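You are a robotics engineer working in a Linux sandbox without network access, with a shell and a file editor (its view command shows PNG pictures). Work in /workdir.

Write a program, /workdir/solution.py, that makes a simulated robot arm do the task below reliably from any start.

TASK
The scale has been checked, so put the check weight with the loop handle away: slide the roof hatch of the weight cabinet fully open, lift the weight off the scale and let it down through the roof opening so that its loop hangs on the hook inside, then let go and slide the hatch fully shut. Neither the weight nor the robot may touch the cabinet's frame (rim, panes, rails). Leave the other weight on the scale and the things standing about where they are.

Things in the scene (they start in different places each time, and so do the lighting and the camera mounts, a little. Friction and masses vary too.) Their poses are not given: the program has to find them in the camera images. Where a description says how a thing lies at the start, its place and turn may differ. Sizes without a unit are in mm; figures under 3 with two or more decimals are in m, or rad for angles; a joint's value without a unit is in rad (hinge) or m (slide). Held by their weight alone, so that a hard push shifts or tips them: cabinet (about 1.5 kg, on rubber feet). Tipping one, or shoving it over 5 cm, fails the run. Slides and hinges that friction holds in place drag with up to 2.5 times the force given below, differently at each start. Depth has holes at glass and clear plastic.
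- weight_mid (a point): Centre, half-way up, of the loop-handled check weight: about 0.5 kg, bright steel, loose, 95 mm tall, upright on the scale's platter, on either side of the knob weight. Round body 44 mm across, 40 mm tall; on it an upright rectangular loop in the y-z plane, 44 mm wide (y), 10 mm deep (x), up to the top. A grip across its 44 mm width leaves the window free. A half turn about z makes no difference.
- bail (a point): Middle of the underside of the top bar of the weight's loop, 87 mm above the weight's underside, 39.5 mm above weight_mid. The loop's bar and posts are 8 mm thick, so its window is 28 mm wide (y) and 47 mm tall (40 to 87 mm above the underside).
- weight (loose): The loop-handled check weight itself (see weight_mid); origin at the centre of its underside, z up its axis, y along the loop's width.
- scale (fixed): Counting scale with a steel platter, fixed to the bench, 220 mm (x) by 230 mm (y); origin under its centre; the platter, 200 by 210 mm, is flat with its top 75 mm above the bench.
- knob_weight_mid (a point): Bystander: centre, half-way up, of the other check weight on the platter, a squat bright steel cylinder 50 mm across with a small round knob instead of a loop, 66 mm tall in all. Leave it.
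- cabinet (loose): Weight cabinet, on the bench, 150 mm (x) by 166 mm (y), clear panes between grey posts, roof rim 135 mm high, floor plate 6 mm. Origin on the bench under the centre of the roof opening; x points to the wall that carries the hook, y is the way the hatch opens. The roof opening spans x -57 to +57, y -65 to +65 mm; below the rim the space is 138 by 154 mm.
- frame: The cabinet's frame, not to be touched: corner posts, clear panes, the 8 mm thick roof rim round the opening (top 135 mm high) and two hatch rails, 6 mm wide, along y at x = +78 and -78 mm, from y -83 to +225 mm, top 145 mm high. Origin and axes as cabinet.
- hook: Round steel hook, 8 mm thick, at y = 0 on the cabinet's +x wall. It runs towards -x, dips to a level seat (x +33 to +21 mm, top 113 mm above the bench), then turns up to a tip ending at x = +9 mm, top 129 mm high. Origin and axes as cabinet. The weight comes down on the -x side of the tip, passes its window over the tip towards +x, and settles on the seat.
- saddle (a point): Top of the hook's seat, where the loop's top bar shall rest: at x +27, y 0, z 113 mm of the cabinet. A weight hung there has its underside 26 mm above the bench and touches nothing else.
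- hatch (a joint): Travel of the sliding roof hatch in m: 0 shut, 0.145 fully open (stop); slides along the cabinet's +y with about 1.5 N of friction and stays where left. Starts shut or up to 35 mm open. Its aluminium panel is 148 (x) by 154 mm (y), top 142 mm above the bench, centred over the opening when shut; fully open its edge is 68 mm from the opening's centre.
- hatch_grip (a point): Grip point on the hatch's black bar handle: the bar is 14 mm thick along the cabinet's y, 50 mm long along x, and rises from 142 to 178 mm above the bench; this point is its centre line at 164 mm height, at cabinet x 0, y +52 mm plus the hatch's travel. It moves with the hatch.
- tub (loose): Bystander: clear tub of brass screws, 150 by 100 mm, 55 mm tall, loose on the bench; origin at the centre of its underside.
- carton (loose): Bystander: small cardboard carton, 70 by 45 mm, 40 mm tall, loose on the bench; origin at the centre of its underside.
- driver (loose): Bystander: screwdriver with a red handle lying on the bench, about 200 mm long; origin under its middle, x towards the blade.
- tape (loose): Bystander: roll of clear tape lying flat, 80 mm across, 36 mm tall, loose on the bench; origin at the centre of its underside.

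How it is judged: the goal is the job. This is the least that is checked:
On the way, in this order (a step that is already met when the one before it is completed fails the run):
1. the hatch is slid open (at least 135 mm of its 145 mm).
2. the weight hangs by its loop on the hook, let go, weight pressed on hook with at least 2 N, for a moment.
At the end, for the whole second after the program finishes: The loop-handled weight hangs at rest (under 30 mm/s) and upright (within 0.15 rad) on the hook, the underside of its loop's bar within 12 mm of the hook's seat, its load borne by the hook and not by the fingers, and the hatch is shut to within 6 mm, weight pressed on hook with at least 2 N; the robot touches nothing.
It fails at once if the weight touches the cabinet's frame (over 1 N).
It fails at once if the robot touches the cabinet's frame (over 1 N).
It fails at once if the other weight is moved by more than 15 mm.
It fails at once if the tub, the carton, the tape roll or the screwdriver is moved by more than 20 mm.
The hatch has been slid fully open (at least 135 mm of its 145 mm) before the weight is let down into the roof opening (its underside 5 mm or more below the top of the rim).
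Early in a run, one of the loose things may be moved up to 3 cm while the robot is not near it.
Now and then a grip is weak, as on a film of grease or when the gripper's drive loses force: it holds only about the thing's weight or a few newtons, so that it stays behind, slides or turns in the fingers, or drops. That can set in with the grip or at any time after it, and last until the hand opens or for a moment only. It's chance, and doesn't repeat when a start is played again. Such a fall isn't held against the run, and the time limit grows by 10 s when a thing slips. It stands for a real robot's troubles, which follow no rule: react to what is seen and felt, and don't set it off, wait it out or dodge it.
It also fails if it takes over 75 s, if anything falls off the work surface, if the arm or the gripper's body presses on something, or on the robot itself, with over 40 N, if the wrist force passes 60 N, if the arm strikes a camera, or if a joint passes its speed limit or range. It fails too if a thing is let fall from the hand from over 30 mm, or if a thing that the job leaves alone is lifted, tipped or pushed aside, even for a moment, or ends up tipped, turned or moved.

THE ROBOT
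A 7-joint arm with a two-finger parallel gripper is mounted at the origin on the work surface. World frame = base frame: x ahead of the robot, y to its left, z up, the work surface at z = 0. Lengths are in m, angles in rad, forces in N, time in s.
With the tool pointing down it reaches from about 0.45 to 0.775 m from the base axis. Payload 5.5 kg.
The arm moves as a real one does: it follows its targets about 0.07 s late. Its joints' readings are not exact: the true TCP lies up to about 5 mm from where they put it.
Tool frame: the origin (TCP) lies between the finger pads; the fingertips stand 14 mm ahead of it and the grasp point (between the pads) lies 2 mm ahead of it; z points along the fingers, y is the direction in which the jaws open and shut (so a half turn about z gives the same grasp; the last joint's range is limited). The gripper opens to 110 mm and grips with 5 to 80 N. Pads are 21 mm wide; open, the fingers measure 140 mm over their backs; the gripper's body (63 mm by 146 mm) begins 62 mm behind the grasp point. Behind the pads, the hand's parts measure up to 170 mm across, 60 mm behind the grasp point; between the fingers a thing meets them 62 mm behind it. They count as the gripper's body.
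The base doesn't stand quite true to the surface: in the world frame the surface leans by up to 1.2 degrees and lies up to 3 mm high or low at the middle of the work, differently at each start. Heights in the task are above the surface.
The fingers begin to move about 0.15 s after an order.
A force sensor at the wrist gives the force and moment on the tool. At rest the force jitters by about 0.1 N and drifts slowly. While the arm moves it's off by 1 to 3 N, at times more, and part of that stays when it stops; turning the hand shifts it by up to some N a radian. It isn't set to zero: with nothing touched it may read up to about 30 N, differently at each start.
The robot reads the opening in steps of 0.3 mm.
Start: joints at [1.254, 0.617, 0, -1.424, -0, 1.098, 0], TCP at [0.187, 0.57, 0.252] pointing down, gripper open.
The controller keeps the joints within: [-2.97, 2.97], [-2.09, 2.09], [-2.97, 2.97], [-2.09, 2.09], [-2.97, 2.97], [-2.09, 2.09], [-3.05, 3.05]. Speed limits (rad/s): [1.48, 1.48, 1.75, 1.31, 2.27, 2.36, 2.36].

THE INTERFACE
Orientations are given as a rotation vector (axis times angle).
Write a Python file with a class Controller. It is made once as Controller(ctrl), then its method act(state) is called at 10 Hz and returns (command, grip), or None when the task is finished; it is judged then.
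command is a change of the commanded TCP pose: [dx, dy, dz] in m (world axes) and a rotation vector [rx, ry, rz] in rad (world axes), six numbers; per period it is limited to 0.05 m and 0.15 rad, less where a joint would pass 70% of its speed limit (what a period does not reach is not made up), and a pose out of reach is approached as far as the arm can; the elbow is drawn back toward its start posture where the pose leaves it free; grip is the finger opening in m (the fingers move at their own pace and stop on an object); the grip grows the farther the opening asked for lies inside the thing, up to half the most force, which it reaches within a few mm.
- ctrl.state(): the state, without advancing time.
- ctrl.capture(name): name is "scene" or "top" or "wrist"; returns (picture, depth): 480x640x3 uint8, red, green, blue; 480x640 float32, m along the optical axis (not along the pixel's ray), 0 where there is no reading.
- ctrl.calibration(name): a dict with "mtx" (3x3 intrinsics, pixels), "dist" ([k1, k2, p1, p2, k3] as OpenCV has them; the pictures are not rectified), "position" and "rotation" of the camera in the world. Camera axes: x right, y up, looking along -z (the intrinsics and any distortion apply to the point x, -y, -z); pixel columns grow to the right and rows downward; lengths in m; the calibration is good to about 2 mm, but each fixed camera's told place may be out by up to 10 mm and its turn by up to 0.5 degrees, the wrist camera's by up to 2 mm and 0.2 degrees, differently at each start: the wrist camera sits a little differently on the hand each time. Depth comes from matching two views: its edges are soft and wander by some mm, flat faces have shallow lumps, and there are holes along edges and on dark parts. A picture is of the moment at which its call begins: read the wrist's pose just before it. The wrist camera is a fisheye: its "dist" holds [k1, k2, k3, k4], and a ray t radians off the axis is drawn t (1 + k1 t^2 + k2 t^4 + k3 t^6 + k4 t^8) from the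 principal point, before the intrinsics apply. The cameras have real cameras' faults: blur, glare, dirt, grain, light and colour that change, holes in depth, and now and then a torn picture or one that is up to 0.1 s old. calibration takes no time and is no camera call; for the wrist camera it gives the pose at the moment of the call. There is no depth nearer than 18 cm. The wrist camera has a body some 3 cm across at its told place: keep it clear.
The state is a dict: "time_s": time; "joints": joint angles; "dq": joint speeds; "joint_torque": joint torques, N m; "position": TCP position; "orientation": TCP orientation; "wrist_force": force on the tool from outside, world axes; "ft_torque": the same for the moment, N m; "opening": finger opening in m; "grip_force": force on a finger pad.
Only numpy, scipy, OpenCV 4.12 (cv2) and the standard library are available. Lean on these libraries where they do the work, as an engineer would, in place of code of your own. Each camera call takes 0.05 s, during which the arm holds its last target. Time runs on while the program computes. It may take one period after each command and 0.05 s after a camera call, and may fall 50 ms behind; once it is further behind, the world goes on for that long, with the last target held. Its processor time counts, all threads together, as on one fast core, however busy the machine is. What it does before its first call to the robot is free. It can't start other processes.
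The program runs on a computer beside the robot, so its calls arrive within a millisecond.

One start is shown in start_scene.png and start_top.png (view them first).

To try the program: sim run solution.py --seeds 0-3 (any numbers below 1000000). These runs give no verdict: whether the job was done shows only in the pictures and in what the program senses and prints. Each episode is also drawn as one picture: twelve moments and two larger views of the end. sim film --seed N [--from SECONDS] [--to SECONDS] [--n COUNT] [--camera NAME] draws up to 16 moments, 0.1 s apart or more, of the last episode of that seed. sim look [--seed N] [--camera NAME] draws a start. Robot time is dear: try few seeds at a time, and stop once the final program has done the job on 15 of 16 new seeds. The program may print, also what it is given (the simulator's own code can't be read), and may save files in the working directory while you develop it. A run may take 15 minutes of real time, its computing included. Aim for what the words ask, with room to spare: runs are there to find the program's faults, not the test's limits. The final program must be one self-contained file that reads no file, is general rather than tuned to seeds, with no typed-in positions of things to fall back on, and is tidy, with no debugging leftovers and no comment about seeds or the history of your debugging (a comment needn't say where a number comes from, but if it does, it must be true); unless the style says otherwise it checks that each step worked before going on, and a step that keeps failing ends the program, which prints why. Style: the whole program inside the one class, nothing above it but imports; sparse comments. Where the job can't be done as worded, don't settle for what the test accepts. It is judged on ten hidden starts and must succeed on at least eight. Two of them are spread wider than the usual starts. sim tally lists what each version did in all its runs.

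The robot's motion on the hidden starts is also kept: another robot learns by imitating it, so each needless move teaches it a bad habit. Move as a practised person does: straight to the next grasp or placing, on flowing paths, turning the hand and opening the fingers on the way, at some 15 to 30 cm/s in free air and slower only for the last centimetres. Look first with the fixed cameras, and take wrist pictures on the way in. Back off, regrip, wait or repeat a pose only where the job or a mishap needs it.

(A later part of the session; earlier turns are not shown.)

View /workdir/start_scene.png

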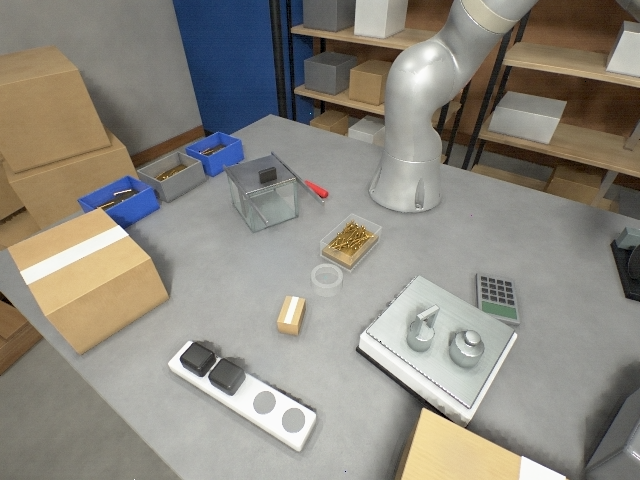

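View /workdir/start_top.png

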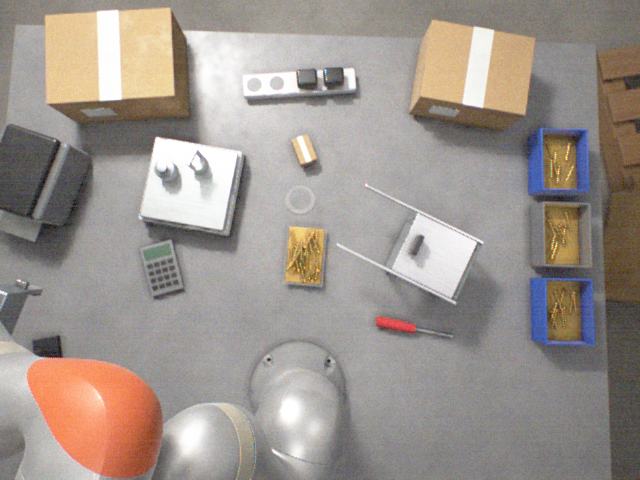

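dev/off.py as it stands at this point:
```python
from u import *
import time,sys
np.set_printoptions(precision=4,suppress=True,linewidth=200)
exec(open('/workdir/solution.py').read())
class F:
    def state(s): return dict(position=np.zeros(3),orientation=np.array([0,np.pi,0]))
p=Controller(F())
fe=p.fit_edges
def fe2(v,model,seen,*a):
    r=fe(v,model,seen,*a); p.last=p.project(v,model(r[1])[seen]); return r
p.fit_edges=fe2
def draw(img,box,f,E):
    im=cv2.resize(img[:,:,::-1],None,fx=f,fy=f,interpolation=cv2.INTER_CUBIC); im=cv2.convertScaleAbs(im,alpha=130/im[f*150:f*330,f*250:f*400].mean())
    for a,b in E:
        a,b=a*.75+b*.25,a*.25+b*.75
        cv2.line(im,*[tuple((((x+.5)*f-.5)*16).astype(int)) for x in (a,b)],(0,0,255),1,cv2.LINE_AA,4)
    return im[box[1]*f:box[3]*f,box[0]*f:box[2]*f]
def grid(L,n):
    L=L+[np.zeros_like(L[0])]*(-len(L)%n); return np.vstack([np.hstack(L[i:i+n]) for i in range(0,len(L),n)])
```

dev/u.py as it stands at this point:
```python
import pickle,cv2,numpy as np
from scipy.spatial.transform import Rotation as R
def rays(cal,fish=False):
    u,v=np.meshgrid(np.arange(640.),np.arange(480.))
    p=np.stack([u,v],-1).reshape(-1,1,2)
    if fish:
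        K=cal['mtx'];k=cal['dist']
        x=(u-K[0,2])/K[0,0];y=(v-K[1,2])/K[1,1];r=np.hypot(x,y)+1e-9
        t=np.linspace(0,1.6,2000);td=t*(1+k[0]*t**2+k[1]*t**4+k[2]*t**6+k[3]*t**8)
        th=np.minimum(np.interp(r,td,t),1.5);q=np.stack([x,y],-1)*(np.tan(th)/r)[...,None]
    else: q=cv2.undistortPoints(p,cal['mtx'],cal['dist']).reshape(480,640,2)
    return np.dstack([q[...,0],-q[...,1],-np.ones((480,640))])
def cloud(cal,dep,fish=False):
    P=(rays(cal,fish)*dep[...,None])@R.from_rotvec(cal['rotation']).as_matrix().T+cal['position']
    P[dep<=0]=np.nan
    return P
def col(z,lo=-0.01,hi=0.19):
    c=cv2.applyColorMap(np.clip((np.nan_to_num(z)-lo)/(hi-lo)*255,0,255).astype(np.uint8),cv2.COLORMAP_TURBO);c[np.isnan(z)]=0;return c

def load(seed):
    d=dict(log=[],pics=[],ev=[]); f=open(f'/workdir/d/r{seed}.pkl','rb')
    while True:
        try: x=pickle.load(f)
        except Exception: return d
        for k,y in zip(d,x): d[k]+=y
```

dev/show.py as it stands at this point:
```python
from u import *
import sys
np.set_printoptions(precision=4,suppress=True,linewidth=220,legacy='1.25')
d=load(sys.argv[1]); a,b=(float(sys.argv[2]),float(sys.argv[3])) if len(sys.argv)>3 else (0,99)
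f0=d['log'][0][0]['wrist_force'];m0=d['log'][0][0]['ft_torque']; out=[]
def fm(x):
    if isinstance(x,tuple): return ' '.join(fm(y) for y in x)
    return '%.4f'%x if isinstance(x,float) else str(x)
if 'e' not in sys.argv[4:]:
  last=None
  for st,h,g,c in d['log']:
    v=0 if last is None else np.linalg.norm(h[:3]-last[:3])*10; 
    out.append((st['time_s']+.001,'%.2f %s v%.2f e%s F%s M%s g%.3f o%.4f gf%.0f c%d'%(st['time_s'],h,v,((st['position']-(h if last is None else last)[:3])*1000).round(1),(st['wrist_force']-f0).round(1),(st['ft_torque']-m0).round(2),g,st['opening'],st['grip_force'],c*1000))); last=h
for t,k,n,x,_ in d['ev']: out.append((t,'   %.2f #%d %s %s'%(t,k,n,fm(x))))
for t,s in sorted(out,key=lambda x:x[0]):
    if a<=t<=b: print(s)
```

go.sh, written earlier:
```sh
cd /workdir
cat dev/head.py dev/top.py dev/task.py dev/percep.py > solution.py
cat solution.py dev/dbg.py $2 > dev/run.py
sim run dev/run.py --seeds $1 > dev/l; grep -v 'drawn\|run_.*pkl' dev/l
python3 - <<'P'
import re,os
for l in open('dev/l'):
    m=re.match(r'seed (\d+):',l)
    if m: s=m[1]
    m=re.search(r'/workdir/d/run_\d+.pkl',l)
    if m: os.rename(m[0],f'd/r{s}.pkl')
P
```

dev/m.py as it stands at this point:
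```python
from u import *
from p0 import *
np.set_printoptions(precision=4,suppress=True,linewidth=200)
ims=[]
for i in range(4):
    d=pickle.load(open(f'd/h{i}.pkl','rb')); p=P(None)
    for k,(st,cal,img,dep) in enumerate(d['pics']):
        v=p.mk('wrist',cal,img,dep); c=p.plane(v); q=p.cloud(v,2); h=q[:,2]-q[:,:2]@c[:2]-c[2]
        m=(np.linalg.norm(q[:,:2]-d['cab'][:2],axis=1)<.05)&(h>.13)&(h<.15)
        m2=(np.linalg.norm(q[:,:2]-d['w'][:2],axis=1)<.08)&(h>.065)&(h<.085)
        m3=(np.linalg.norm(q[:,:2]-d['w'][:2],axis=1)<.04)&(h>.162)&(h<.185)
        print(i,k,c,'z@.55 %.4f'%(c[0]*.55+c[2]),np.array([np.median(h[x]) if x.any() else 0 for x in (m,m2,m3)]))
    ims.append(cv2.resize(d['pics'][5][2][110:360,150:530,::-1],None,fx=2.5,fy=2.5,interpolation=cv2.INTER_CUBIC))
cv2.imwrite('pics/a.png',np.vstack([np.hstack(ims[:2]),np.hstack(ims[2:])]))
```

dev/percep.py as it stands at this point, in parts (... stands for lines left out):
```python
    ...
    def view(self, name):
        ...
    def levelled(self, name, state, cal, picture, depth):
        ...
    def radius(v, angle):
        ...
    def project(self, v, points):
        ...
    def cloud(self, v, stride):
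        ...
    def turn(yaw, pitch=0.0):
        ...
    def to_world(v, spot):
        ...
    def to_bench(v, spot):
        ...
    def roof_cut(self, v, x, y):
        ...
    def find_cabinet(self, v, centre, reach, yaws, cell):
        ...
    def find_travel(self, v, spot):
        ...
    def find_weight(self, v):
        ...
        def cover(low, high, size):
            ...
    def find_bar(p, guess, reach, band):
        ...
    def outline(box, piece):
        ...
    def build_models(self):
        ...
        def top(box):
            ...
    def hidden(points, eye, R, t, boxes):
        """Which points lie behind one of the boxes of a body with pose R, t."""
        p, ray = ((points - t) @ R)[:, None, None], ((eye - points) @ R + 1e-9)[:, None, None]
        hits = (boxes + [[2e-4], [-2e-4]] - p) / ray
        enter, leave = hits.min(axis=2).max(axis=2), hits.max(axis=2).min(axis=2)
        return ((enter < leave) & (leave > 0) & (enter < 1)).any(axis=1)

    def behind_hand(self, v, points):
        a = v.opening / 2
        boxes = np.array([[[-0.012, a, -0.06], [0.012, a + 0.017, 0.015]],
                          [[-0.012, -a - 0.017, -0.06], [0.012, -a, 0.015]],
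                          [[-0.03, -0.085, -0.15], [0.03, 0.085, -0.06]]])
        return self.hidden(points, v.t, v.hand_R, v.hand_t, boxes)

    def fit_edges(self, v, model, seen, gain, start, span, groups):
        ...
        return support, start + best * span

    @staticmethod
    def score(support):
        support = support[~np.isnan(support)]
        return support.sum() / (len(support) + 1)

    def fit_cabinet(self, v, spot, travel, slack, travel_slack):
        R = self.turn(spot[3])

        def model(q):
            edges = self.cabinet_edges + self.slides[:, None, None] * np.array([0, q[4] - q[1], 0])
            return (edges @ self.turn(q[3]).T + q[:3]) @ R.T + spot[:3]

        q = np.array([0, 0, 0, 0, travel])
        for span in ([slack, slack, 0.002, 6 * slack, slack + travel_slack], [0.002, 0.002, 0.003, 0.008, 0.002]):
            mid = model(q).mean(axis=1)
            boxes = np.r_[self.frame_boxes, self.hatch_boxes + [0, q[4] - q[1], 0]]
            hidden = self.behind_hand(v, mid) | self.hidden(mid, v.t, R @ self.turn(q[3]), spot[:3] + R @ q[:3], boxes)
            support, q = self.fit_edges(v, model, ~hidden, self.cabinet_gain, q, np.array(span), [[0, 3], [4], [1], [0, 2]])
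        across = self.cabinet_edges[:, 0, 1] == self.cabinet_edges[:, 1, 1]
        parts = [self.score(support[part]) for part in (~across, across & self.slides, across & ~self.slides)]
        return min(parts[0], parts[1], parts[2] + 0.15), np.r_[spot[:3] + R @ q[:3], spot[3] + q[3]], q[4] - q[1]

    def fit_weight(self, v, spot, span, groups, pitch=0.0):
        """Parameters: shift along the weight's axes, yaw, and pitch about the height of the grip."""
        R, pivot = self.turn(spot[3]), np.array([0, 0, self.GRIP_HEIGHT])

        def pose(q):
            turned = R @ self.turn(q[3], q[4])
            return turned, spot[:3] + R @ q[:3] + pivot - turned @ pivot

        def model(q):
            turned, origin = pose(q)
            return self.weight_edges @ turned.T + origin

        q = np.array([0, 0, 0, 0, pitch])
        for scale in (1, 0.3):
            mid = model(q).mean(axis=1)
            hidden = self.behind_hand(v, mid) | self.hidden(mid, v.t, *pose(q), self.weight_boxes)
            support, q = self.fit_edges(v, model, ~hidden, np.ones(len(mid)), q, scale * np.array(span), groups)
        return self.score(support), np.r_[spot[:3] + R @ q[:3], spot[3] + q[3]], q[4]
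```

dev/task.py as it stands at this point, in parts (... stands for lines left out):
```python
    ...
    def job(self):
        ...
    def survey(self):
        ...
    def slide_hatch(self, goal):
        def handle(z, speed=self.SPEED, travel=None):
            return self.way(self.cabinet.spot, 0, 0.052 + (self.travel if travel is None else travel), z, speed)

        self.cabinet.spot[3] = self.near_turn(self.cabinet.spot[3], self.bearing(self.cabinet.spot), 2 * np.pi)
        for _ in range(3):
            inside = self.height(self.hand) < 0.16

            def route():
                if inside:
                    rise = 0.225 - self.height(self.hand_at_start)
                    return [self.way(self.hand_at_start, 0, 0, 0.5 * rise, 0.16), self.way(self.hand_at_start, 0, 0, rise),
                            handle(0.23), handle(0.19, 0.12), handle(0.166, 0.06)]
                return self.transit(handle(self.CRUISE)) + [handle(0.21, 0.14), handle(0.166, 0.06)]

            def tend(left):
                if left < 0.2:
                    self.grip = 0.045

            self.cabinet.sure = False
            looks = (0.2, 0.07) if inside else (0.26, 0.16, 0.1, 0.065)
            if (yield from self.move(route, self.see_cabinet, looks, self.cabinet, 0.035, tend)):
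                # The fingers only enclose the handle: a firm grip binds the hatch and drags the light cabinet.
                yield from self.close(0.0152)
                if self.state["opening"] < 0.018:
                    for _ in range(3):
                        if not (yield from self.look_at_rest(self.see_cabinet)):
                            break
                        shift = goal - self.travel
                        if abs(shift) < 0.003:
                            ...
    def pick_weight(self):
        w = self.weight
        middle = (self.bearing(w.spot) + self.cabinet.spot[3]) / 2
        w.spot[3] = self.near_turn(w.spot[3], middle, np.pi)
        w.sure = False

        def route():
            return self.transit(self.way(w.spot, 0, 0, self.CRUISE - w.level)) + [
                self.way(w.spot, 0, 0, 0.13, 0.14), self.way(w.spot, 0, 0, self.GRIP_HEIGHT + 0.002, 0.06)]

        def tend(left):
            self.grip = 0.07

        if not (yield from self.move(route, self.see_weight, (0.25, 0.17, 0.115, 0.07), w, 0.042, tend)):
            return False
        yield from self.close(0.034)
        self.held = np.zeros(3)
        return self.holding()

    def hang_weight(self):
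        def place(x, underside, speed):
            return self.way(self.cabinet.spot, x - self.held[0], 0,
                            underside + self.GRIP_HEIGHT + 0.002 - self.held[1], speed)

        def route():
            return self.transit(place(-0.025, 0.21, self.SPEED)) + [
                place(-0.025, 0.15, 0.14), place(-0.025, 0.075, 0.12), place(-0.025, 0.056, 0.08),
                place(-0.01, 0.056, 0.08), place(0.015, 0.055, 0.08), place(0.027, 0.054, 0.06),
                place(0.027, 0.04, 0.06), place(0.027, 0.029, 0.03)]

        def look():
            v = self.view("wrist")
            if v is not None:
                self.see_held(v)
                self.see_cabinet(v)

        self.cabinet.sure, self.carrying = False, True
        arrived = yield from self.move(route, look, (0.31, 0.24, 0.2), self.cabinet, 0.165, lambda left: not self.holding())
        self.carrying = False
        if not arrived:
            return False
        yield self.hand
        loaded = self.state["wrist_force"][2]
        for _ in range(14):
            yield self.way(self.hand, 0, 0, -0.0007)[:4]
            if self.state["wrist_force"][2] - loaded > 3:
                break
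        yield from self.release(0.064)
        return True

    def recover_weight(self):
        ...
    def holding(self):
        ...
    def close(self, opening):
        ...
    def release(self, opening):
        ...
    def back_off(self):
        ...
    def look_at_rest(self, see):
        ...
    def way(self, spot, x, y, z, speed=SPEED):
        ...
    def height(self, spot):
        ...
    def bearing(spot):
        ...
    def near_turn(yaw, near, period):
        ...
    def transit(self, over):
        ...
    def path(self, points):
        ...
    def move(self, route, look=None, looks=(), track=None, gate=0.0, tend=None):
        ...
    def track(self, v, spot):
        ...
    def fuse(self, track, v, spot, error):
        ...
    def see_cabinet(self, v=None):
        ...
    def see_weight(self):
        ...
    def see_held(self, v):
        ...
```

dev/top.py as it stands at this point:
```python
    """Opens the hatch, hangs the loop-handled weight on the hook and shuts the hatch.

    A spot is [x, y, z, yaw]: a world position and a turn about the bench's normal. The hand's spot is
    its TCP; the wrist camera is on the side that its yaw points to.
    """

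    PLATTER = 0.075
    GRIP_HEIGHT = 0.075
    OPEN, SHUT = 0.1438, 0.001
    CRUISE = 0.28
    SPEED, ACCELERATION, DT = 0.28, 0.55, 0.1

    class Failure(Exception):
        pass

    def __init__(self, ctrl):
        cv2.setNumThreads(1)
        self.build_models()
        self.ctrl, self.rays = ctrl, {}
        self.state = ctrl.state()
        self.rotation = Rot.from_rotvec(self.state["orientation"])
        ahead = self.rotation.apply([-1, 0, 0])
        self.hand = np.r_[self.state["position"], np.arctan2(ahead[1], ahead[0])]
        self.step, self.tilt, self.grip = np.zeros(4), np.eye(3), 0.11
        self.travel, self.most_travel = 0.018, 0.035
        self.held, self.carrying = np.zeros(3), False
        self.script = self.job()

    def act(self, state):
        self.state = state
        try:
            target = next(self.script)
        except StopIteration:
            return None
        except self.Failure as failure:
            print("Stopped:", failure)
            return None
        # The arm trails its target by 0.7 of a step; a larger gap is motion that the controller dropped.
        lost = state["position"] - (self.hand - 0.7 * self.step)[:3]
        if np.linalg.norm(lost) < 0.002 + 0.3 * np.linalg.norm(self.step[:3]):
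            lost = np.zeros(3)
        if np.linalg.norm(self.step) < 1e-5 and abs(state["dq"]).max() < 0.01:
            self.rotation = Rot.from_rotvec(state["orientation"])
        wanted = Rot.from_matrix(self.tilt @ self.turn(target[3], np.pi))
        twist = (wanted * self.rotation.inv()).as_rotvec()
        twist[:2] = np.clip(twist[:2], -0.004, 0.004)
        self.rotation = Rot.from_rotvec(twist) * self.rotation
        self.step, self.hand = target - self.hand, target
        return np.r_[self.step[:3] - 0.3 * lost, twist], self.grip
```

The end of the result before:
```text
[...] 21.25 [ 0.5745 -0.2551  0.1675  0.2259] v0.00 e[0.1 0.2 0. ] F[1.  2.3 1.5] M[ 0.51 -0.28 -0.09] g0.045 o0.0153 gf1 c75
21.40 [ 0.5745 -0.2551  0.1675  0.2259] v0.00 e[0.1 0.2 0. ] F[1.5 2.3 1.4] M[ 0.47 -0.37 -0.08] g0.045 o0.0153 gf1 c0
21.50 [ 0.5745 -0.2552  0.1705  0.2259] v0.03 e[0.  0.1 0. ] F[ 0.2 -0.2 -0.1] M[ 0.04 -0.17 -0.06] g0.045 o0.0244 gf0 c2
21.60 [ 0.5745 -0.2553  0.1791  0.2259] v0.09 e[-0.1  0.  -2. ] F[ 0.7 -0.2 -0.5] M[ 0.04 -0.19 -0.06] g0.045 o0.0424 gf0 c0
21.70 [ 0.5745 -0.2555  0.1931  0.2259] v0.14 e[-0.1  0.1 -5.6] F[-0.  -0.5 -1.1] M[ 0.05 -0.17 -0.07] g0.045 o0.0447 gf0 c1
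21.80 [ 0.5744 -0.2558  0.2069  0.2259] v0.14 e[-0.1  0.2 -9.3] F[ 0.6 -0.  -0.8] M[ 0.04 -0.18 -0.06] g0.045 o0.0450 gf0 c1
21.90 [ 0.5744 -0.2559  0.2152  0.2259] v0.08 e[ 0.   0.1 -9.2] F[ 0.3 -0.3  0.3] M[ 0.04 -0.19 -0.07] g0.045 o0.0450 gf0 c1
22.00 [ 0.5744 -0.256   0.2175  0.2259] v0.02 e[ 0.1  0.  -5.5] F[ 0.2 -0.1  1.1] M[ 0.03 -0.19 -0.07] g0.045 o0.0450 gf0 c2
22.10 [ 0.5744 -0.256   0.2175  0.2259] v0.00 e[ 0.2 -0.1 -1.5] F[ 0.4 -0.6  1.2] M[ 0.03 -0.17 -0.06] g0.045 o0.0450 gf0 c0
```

```bash
cd /workdir; cat > dev/pic.py <<'E'
from off import *
L=[]
for a in sys.argv[1:]:
    s,ks=a.split(':'); d=load(s)
    for k in ks.split(','):
        k=int(k)%len(d['pics']); E=[e[4] for e in d['ev'] if e[1]==k and e[4] is not None]
        im=draw(d['pics'][k][3],(160,150,560,370),2,np.concatenate(E) if E else []).copy(); cv2.putText(im,f'{s}:{k}',(5,20),0,.7,(0,255,255),2); L.append(im)
cv2.imwrite('pics/a.png',grid(L,2))
E
python3 dev/pic.py 0:6,11,12,13,14,15,17,18
```

View /workdir/pics/a.png

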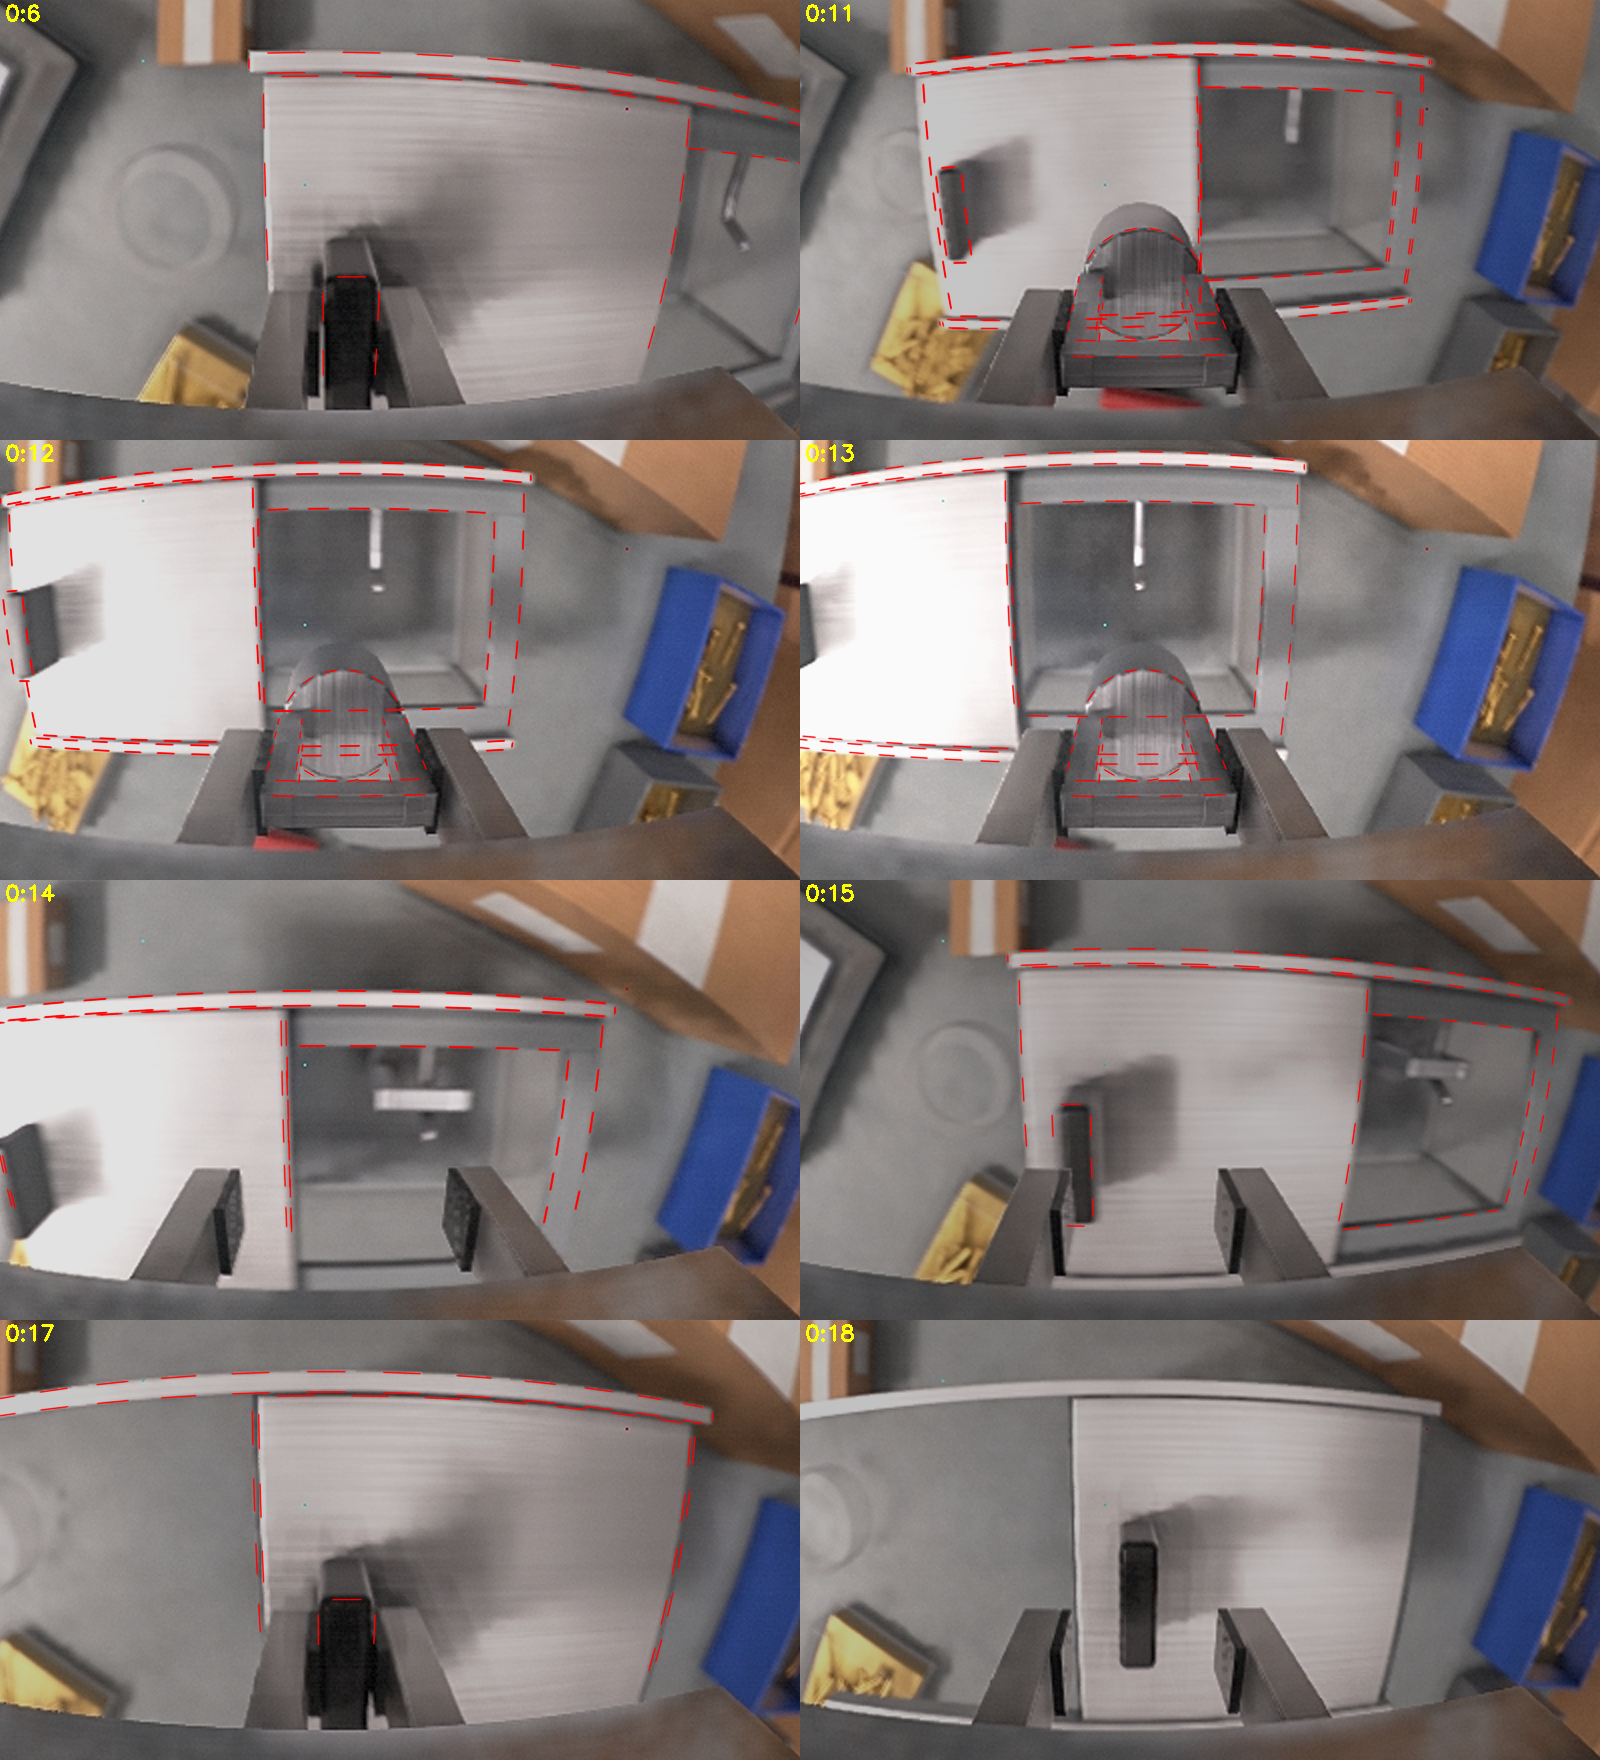

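```bash
cd /workdir; python3 - <<'E'
s=open('dev/percep.py').read()
s=s.replace("[[-0.03, -0.085, -0.15], [0.03, 0.085, -0.06]]])\n        return self.hidden(points, v.t, v.hand_R, v.hand_t, boxes)",
"""[[-0.026, -0.085, -0.15], [0.026, 0.085, -0.06]],
                          [[-0.008, -0.023, -0.02], [0.008, 0.023, 0.04]],
                          [[-0.022, -0.022, 0.035], [0.022, 0.022, 0.08]]])
        return self.hidden(points, v.t, v.hand_R, v.hand_t, boxes if with_weight else boxes[:3])""")
s=s.replace("def behind_hand(self, v, points):","def behind_hand(self, v, points, with_weight=False):")
s=s.replace("hidden = self.behind_hand(v, mid) | self.hidden(mid, v.t, R @ self.turn(q[3]), spot[:3] + R @ q[:3], boxes)","hidden = (self.behind_hand(v, mid, self.carrying)\n                      | self.hidden(mid, v.t, R @ self.turn(q[3]), spot[:3] + R @ q[:3], boxes))")
open('dev/percep.py','w').write(s)
s=open('dev/task.py').read()
s=s.replace("(0.31, 0.24, 0.2), self.cabinet","(0.25, 0.22, 0.19), self.cabinet").replace("looks = (0.2, 0.07) if inside else (0.26, 0.16, 0.1, 0.065)","looks = (0.085,) if inside else (0.22, 0.15, 0.1, 0.065)").replace("(0.25, 0.17, 0.115, 0.07)","(0.2, 0.13, 0.095, 0.068)")
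s=s.replace("if abs(shift) < 0.003:","if abs(shift) < 0.0035:")
open('dev/task.py','w').write(s)
E
sed -i 's/0.1438, 0.001/0.144, 0.0003/' dev/top.py
cat > dev/sum.py <<'E'
from u import *
import sys
np.set_printoptions(precision=1,suppress=True,linewidth=220,legacy='1.25')
for s in sys.argv[1:]:
    d=load(s); print('== seed',s,'T %.1f'%d['log'][-1][0]['time_s'],'pics',len(d['pics']),'maxcpu %d'%(1000*max(l[3] for l in d['log'][1:])))
    print(' cab',' '.join('%.1f:%.2f/%.1f'%(e[0],e[3][0],e[3][2]*1000) for e in d['ev'] if e[2]=='fit_cabinet'))
    fu=[e for e in d['ev'] if e[2]=='fuse']; print(' inn',' '.join('%.0f%s'%(1000*np.linalg.norm((e[3][0]-e[3][1])[:2]),'' if e[3][2] else '?') for e in fu))
    hk={e[1] for e in d['ev'] if e[2]=='see_held'}
    print(' wgt',' '.join('%.2f'%e[3][0] for e in d['ev'] if e[2]=='fit_weight' and e[1] not in hk),' held',' '.join('%.2f%s%.2f'%(e[3][0][0],e[3][0][1]*1000,e[3][0][2]) for e in d['ev'] if e[2]=='see_held' and e[3][0]))
    L=[l for l in d['log'] if l[2]==.034]
    if L: print(' gf min %.0f'%min(l[0]['grip_force'] for l in L[4:] or L),'max lag %.1f'%max(1000*np.linalg.norm(b[0]['position']-(a[1]-.7*(a[1]-z[1]))[:3]) for z,a,b in zip(d['log'],d['log'][1:],d['log'][2:])))
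E
bash dev/go.sh 1-6; python3 dev/sum.py 1 2 3 4 5 6
```

```text
seed 1: ran (21.8 s)
  peaks (forces smoothed over 0.04 s; joint_speed as a share of its limit): {'wrist_N': 9.94, 'joint_speed': 0.66}
  printed:
seed 2: ran (23.75 s)
  peaks (forces smoothed over 0.04 s; joint_speed as a share of its limit): {'wrist_N': 10.97, 'joint_speed': 0.4}
  printed:
seed 3: ran (21.85 s)
  peaks (forces smoothed over 0.04 s; joint_speed as a share of its limit): {'wrist_N': 9.55, 'joint_speed': 0.42}
  printed:
seed 4: ran (22.8 s)
  peaks (forces smoothed over 0.04 s; joint_speed as a share of its limit): {'wrist_N': 9.59, 'joint_speed': 0.53}
  printed:
seed 5: ran (21.95 s)
  peaks (forces smoothed over 0.04 s; joint_speed as a share of its limit): {'wrist_N': 9.42, 'joint_speed': 0.55}
  printed:
seed 6: ran (22.85 s)
  peaks (forces smoothed over 0.04 s; joint_speed as a share of its limit): {'wrist_N': 10.0, 'joint_speed': 0.41}
  printed:
6 run
== seed 1 T 20.4 pics 20 maxcpu 149
 cab 2.9:0.18/5.4 3.1:0.44/14.2 3.5:0.52/15.0 3.7:0.70/14.1 4.8:0.49/13.8 4.8:0.16/7.2 6.3:0.70/144.9 12.1:0.58/142.1 12.3:0.70/144.4 12.6:0.71/145.2 16.6:0.41/143.0 16.6:0.41/144.0 17.9:0.49/142.5 17.9:0.49/142.6 19.4:0.34/2.9 19.4:0.16/2.8 19.6:0.43/0.2 19.6:0.25/-4.2
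 inn 6? 2 0 1 0 1? 0 0 0 2 0 0 2 1 3
 wgt 0.60 0.60 0.56 0.55  held 0.68[-1.1  1.1 -7.9]-0.02 0.65[-1.   1.1 -8.2]-0.02 0.67[-0.3  1.4 -6.8]-0.01
 gf min 40 max lag 5.2
== seed 2 T 22.4 pics 19 maxcpu 187
 cab 3.2:0.40/9.6 3.6:0.60/6.8 3.9:0.40/-2.1 3.9:0.73/24.0 4.1:0.74/24.0 5.2:0.72/24.6 6.6:0.69/144.5 14.1:0.33/144.1 14.1:0.34/144.4 14.2:0.49/142.8 14.2:0.49/142.8 14.6:0.50/145.1 14.6:0.54/145.0 18.7:0.49/144.1 18.7:0.51/143.5 19.9:0.64/144.7 21.5:0.66/0.7
 inn 5? 3 2 1 1 1 0? 0 0 2 0 3 0 0
 wgt 0.22 0.41 0.44 0.47  held 0.49[-0.2  0.1 -3.1]0.00 0.50[ 0.   0.1 -3. ]-0.00 0.52[ 0.6  0.4 -2.3]-0.00
 gf min 40 max lag 1.7
== seed 3 T 20.4 pics 19 maxcpu 143
 cab 2.8:0.40/22.8 3.1:0.51/23.4 3.4:0.63/22.2 3.7:0.73/22.3 4.8:0.61/22.6 6.2:0.51/144.5 12.2:0.61/143.8 12.4:0.63/145.3 12.7:0.65/144.8 16.8:0.42/143.4 16.8:0.43/143.1 18.1:0.52/144.3 19.6:0.55/-0.2
 inn 1? 0 0 0 1 3? 3 0 0 1 0 0 1 1 0
 wgt 0.58 0.58 0.60 0.60  held 0.46[-0.8  0.2 -3.7]0.00 0.53[-0.7  0.3 -3.5]0.00 0.51[-0.7  0.3 -3.5]-0.00
 gf min 40 max lag 1.8
== seed 4 T 21.4 pics 20 maxcpu 163
 cab 2.9:0.54/32.5 3.2:0.46/33.3 3.2:0.46/33.3 3.5:0.68/32.6 3.8:0.73/32.7 5.0:0.52/19.4 6.3:0.61/149.3 6.7:0.53/140.8 12.9:0.48/139.7 12.9:0.47/139.0 13.1:0.58/141.2 13.4:0.67/140.5 17.9:0.40/141.5 17.9:0.42/140.1 19.1:0.61/140.5 20.6:0.46/-0.1 20.6:0.53/-0.1
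 inn 2? 1 1 0 0 4 4 1? 3 1 0 4 4 1 1 0 0
 wgt 0.13 0.35 0.48 0.53  held 0.70[ 0.2  0.3 -0.6]-0.01 0.74[ 0.4  0.4 -0.4]-0.00 0.64[ 0.4  0.5 -0.5]-0.01
 gf min 40 max lag 1.9
== seed 5 T 20.6 pics 21 maxcpu 164
 cab 2.8:0.54/16.8 3.0:0.31/17.6 3.0:0.31/17.6 3.4:0.63/16.9 3.6:0.63/16.9 4.8:0.10/13.8 4.8:0.24/4.9 4.9:0.08/13.2 4.9:0.26/-0.6 5.0:0.04/13.8 5.0:0.72/13.2 6.5:0.51/142.7 12.3:0.66/142.4 12.6:0.67/141.9 12.8:0.70/143.4 16.9:0.51/142.2 18.1:0.49/143.2 18.1:0.35/128.6 19.7:0.63/0.5
 inn 1? 1 0 0? 1 2? 1 1 1 0 6 0 3 0 0
 wgt 0.18 0.60 0.56 0.68  held 0.66[ 0.3  0.1 -4.2]-0.01 0.58[ 0.8  0.1 -3.3]-0.00 0.62[ 0.7  0.1 -3.7]-0.01
 gf min 40 max lag 1.9
== seed 6 T 21.4 pics 21 maxcpu 178
 cab 3.0:0.35/9.0 3.3:0.24/-3.6 3.5:0.37/6.7 3.9:0.49/7.2 4.0:0.57/6.9 5.2:0.62/7.0 6.7:0.52/143.8 12.8:0.47/142.3 12.8:0.49/141.9 13.1:0.49/143.9 13.1:0.46/144.3 13.3:0.59/145.0 17.8:0.39/148.2 17.8:0.40/148.1 17.9:0.65/143.9 19.1:0.47/144.3 19.1:0.46/130.9 20.6:0.54/-0.3
 inn 0? 0 0 0 0? 1 0 1 1 0 0 1 0 0
 wgt 0.39 0.49 0.57 0.60  held 0.60[-0.8 -0.4  4.1]-0.07 0.60[-0.2 -0.3  5.2]-0.06 0.66[ 1.4 -0.2  2. ]0.02
 gf min 40 max lag 1.7
```

```bash
cd /workdir; for s in 4 5; do python3 dev/show.py $s 3.5 7.2 e; done; for s in 1 2 3 4 5 6; do python3 - <<E
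import sys; sys.path.insert(0,'dev')
from u import *
d=load($s); L=d['log']; i=[k for k,l in enumerate(L) if l[2]==.064][0]; j=[k for k,l in enumerate(L) if l[2]==.034][0]
c=[e for e in d['ev'] if e[2]=='fuse' and e[0]<L[i][0]['time_s']][-1][3][1]; w=[e for e in d['ev'] if e[2]=='fuse' and e[0]<L[j][0]['time_s']]
print($s,'contact %.1f'%(1000*(L[i][1][2]-c[2])-103),'wz',[round(float(e[3][0][2]*1000),1) for e in w[-4:]],'%.1f'%(w[-1][3][1][2]*1000))
E
done; python3 dev/pic.py 4:5,6,7 5:5,7 6:15 1:11 6:11
```

View /workdir/pics/a.png

```text
   3.80 #4 fit_cabinet 0.7258 [ 0.5817 -0.2479  0.0014  0.3925] 0.0327
   3.80 #4 fuse [ 0.5817 -0.2479  0.0002  0.3925] [ 0.5819 -0.2478  0.0007  0.3934] True
   4.95 #5 fit_cabinet 0.5238 [ 0.5814 -0.2482  0.0018  0.3924] 0.0194
   4.95 #5 fuse [ 0.5814 -0.2482  0.0011  0.3924] [ 0.5817 -0.248   0.0009  0.393 ] True
   6.30 #6 fit_cabinet 0.6088 [ 0.5782 -0.2405 -0.0005  0.3936] 0.1493
   6.30 #6 fuse [ 0.5782 -0.2405 -0.0017  0.3936] [ 0.5798 -0.2438 -0.0005  0.3934] True
   6.65 #7 fit_cabinet 0.5292 [ 0.5767 -0.2371  0.0006  0.394 ] 0.1408
   6.65 #7 fuse [ 0.5767 -0.2371 -0.0005  0.394 ] [ 0.5784 -0.2408 -0.0005  0.3937] True
   3.60 #4 fit_cabinet 0.6276 [ 0.6443 -0.1292 -0.002  -0.2038] 0.0169
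   3.60 #4 fuse [ 0.6443 -0.1292 -0.0035 -0.2038] [ 0.6443 -0.129  -0.0026 -0.2038] True
   4.75 #5 fit_cabinet 0.1039 [ 0.6517 -0.1257 -0.0014 -0.2256] 0.0138
   4.75 #5 find_cabinet 0.3004 [ 0.6169 -0.1085  0.     -0.2438]
   4.75 #5 fit_cabinet 0.2385 [ 0.6193 -0.1102 -0.0008 -0.2081] 0.0049
   4.90 #6 fit_cabinet 0.0817 [ 0.6422 -0.1238 -0.0009 -0.197 ] 0.0132
   4.90 #6 find_cabinet 0.3014 [ 0.6243 -0.104   0.     -0.2038]
   4.90 #6 fit_cabinet 0.2613 [ 0.6204 -0.1046 -0.0005 -0.2094] -0.0006
   5.05 #7 fit_cabinet 0.0404 [ 0.645  -0.1232  0.0004 -0.1787] 0.0138
   5.05 #7 find_cabinet 0.2994 [ 0.6193 -0.114   0.     -0.2038]
   5.05 #7 fit_cabinet 0.7219 [ 0.6174 -0.1184 -0.001  -0.2081] 0.0132
   5.05 #7 fuse [ 0.6174 -0.1183 -0.0026 -0.2081] [ 0.6174 -0.1184 -0.0026 -0.2081] False
   6.50 #8 fit_cabinet 0.5098 [ 0.6165 -0.1184 -0.0018 -0.2012] 0.1427
   6.50 #8 fuse [ 0.6165 -0.1183 -0.0039 -0.2012] [ 0.617  -0.1184 -0.0031 -0.2051] True
1 contact 1.9 wz [75.9, 75.5, 75.2, 75.1] 75.8
2 contact 0.9 wz [-5.3, 80.9, 80.7, 80.5] 80.7
3 contact 2.2 wz [78.2, 75.8, 77.3, 77.3] 78.7
4 contact -1.5 wz [74.9, 74.6, 74.5, 74.6] 74.8
5 contact 1.5 wz [79.7, 79.3, 79.2, 78.8] 79.8
6 contact -1.6 wz [77.1, 76.5, 76.4, 76.5] 77.0
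```

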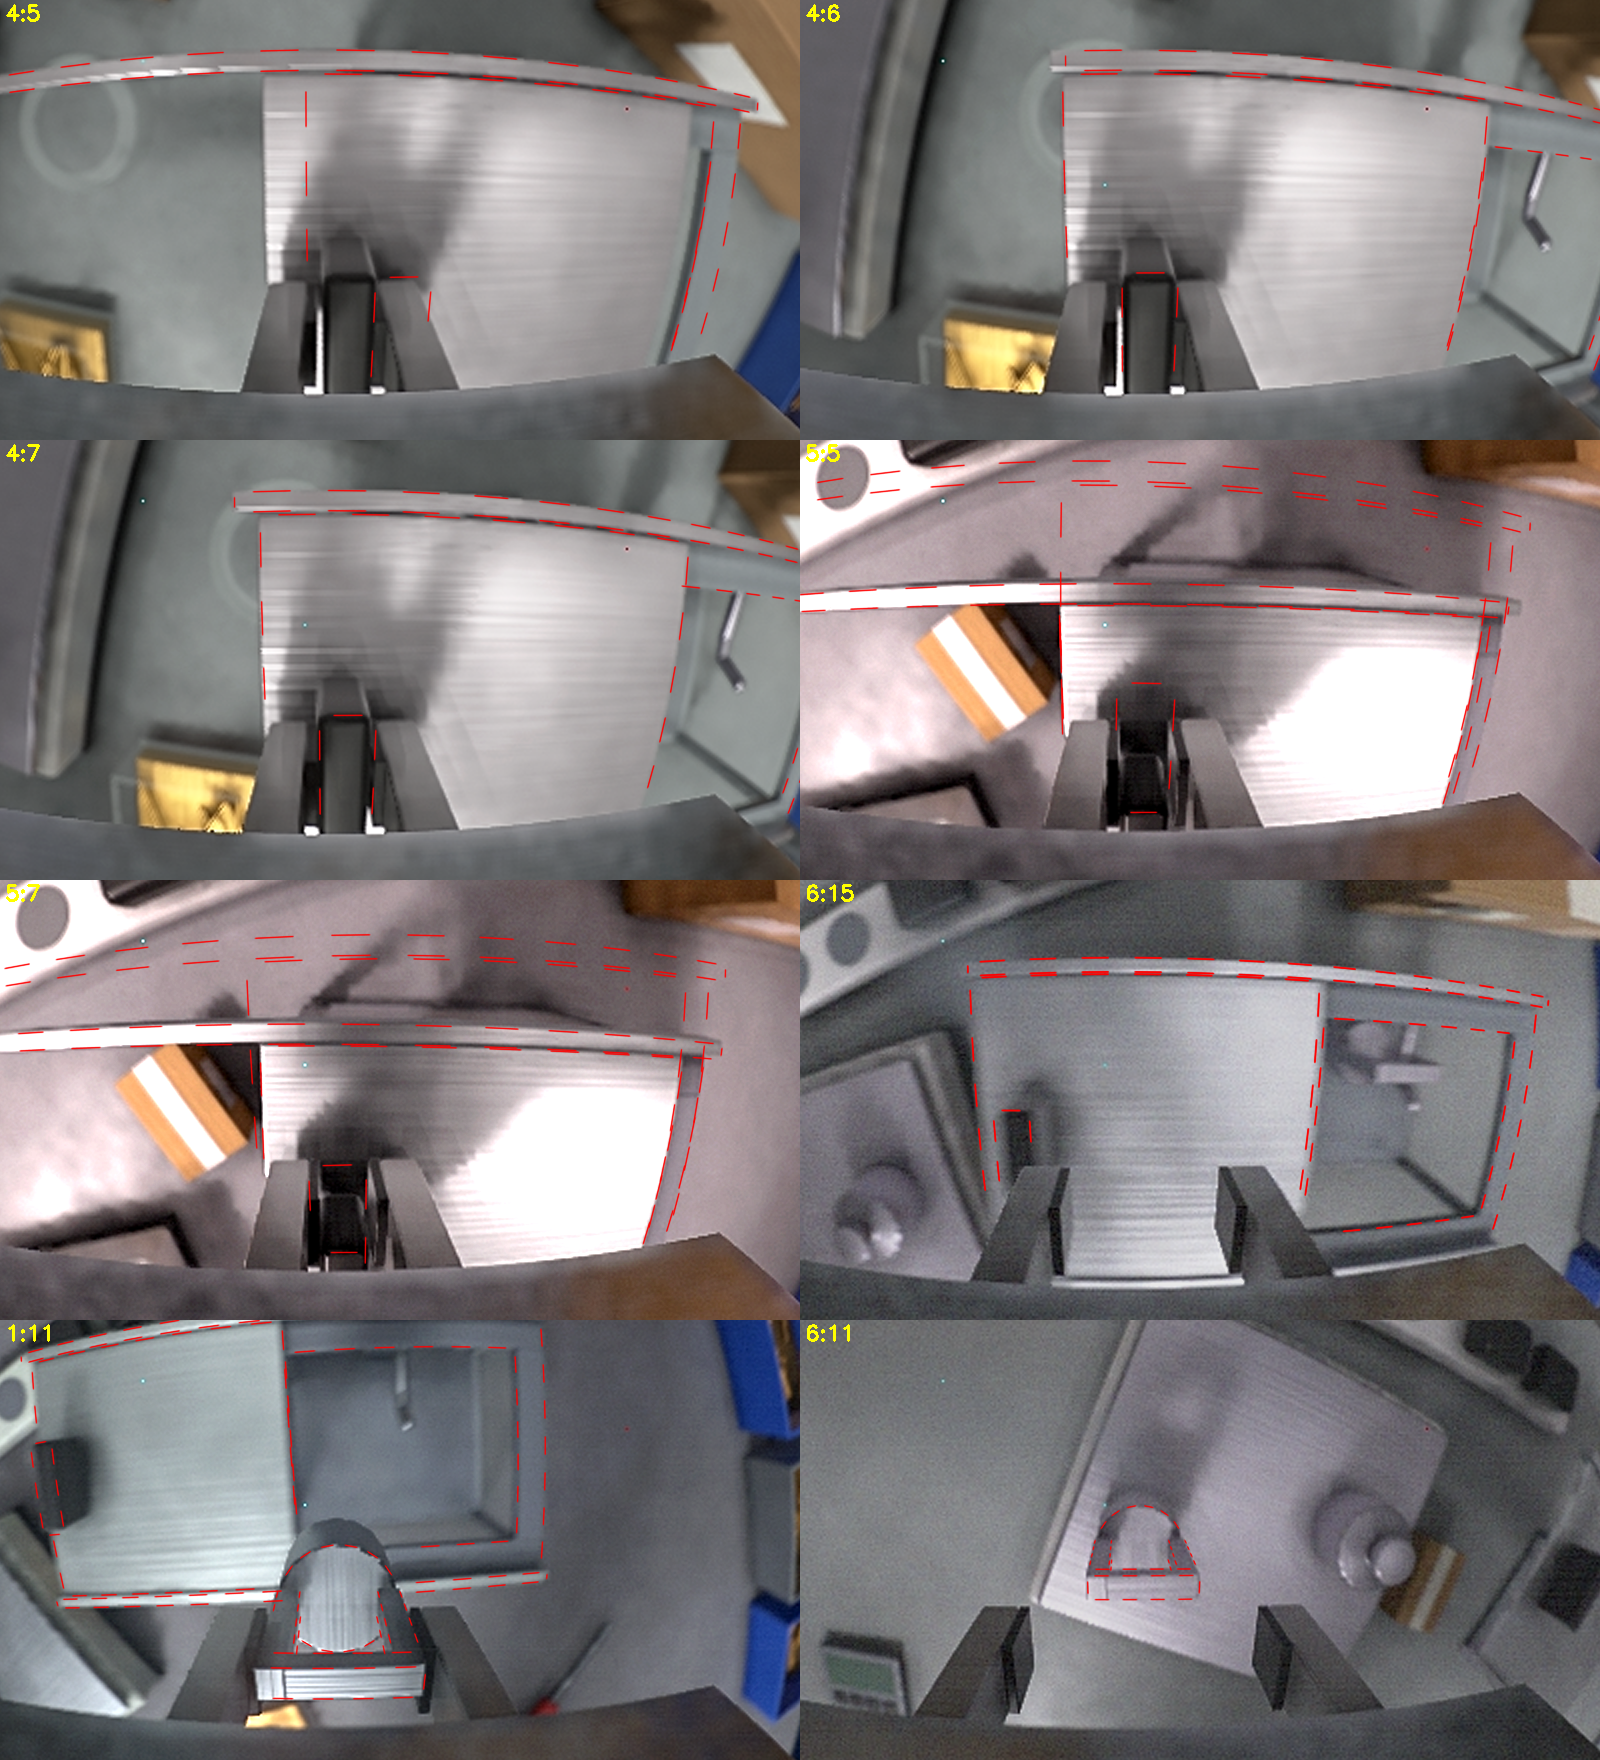

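```bash
cd /workdir; python3 dev/show.py 5 3.3 5.2 | grep -v '#'; sim film --seed 5 --from 3.5 --to 5.0 --n 16 --camera scene
```

```text
3.35 [ 0.6564 -0.0655  0.2438 -0.2051] v0.12 e[-4.2  5.1  6.1] F[ 1.5 -1.1  1. ] M[-0.01 -0.14  0.4 ] g0.045 o0.0460 gf0 c72
3.50 [ 0.6567 -0.0653  0.2272 -0.2036] v0.17 e[-1.3  1.4  7.6] F[ 0.3 -0.5  1.1] M[ 0.09 -0.11  0.42] g0.045 o0.0450 gf0 c1
3.60 [ 0.6573 -0.0655  0.211  -0.2037] v0.16 e[-0.1 -0.2 10.9] F[ 0.2 -0.2  0.7] M[ 0.04 -0.13  0.42] g0.045 o0.0450 gf0 c70
3.75 [ 0.6576 -0.0655  0.1978 -0.2037] v0.13 e[-0.2  0.1 10.3] F[ 0.8 -1.   2.1] M[ 0.04 -0.09  0.39] g0.045 o0.0450 gf0 c0
3.85 [ 0.6577 -0.0654  0.1869 -0.2037] v0.11 e[-0.2 -0.   8.9] F[ 0.4 -1.2 -1. ] M[ 0.04 -0.08  0.39] g0.045 o0.0450 gf0 c1
3.95 [ 0.6578 -0.0653  0.178  -0.2037] v0.09 e[-0.1 -0.1  7.2] F[-0.1 -0.3  0. ] M[ 0.06 -0.08  0.4 ] g0.045 o0.0450 gf0 c1
4.05 [ 0.6579 -0.0651  0.1705 -0.2037] v0.07 e[-0.1 -0.1  5.9] F[ 1.3 -0.7  0.4] M[ 0.04 -0.13  0.42] g0.045 o0.0450 gf0 c0
4.15 [ 0.6579 -0.065   0.1655 -0.2037] v0.05 e[-0.1 -0.1  4.9] F[ 0.3 -0.6 -0.4] M[ 0.07 -0.1   0.41] g0.045 o0.0450 gf0 c2
4.25 [ 0.6579 -0.065   0.1648 -0.2038] v0.01 e[-0.1 -0.1  3.3] F[0.7 0.  0.1] M[ 0.05 -0.1   0.41] g0.045 o0.0450 gf0 c1
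4.35 [ 0.6579 -0.065   0.1648 -0.2038] v0.00 e[-0.1  0.   0.5] F[ 0.7 -0.2 -0.3] M[ 0.06 -0.1   0.42] g0.015 o0.0450 gf0 c0
4.45 [ 0.6579 -0.065   0.1648 -0.2038] v0.00 e[-0.  0. -0.] F[ 0.7 -0.2  0.5] M[ 0.04 -0.12  0.42] g0.015 o0.0450 gf0 c0
4.55 [ 0.6579 -0.065   0.1648 -0.2038] v0.00 e[-0. -0. -0.] F[ 0.8 -0.4  0.5] M[ 0.03 -0.12  0.41] g0.015 o0.0359 gf0 c0
4.65 [ 0.6579 -0.065   0.1648 -0.2038] v0.00 e[0.  0.1 0. ] F[1.2 1.4 0.3] M[ 0.37 -0.2   0.41] g0.015 o0.0179 gf1 c1
4.75 [ 0.6579 -0.065   0.1648 -0.2038] v0.00 e[0.  0.2 0. ] F[1.1 1.4 0.5] M[ 0.39 -0.2   0.4 ] g0.015 o0.0156 gf1 c107
4.90 [ 0.6579 -0.065   0.1648 -0.2038] v0.00 e[0.  0.1 0. ] F[1.1 1.5 0.5] M[ 0.39 -0.19  0.41] g0.015 o0.0153 gf1 c131
5.05 [ 0.6585 -0.0621  0.1649 -0.2038] v0.03 e[0.  0.2 0. ] F[0.8 1.2 0.5] M[ 0.36 -0.18  0.41] g0.015 o0.0153 gf1 c131
picture: /workdir/pics/part_0_5.png
```

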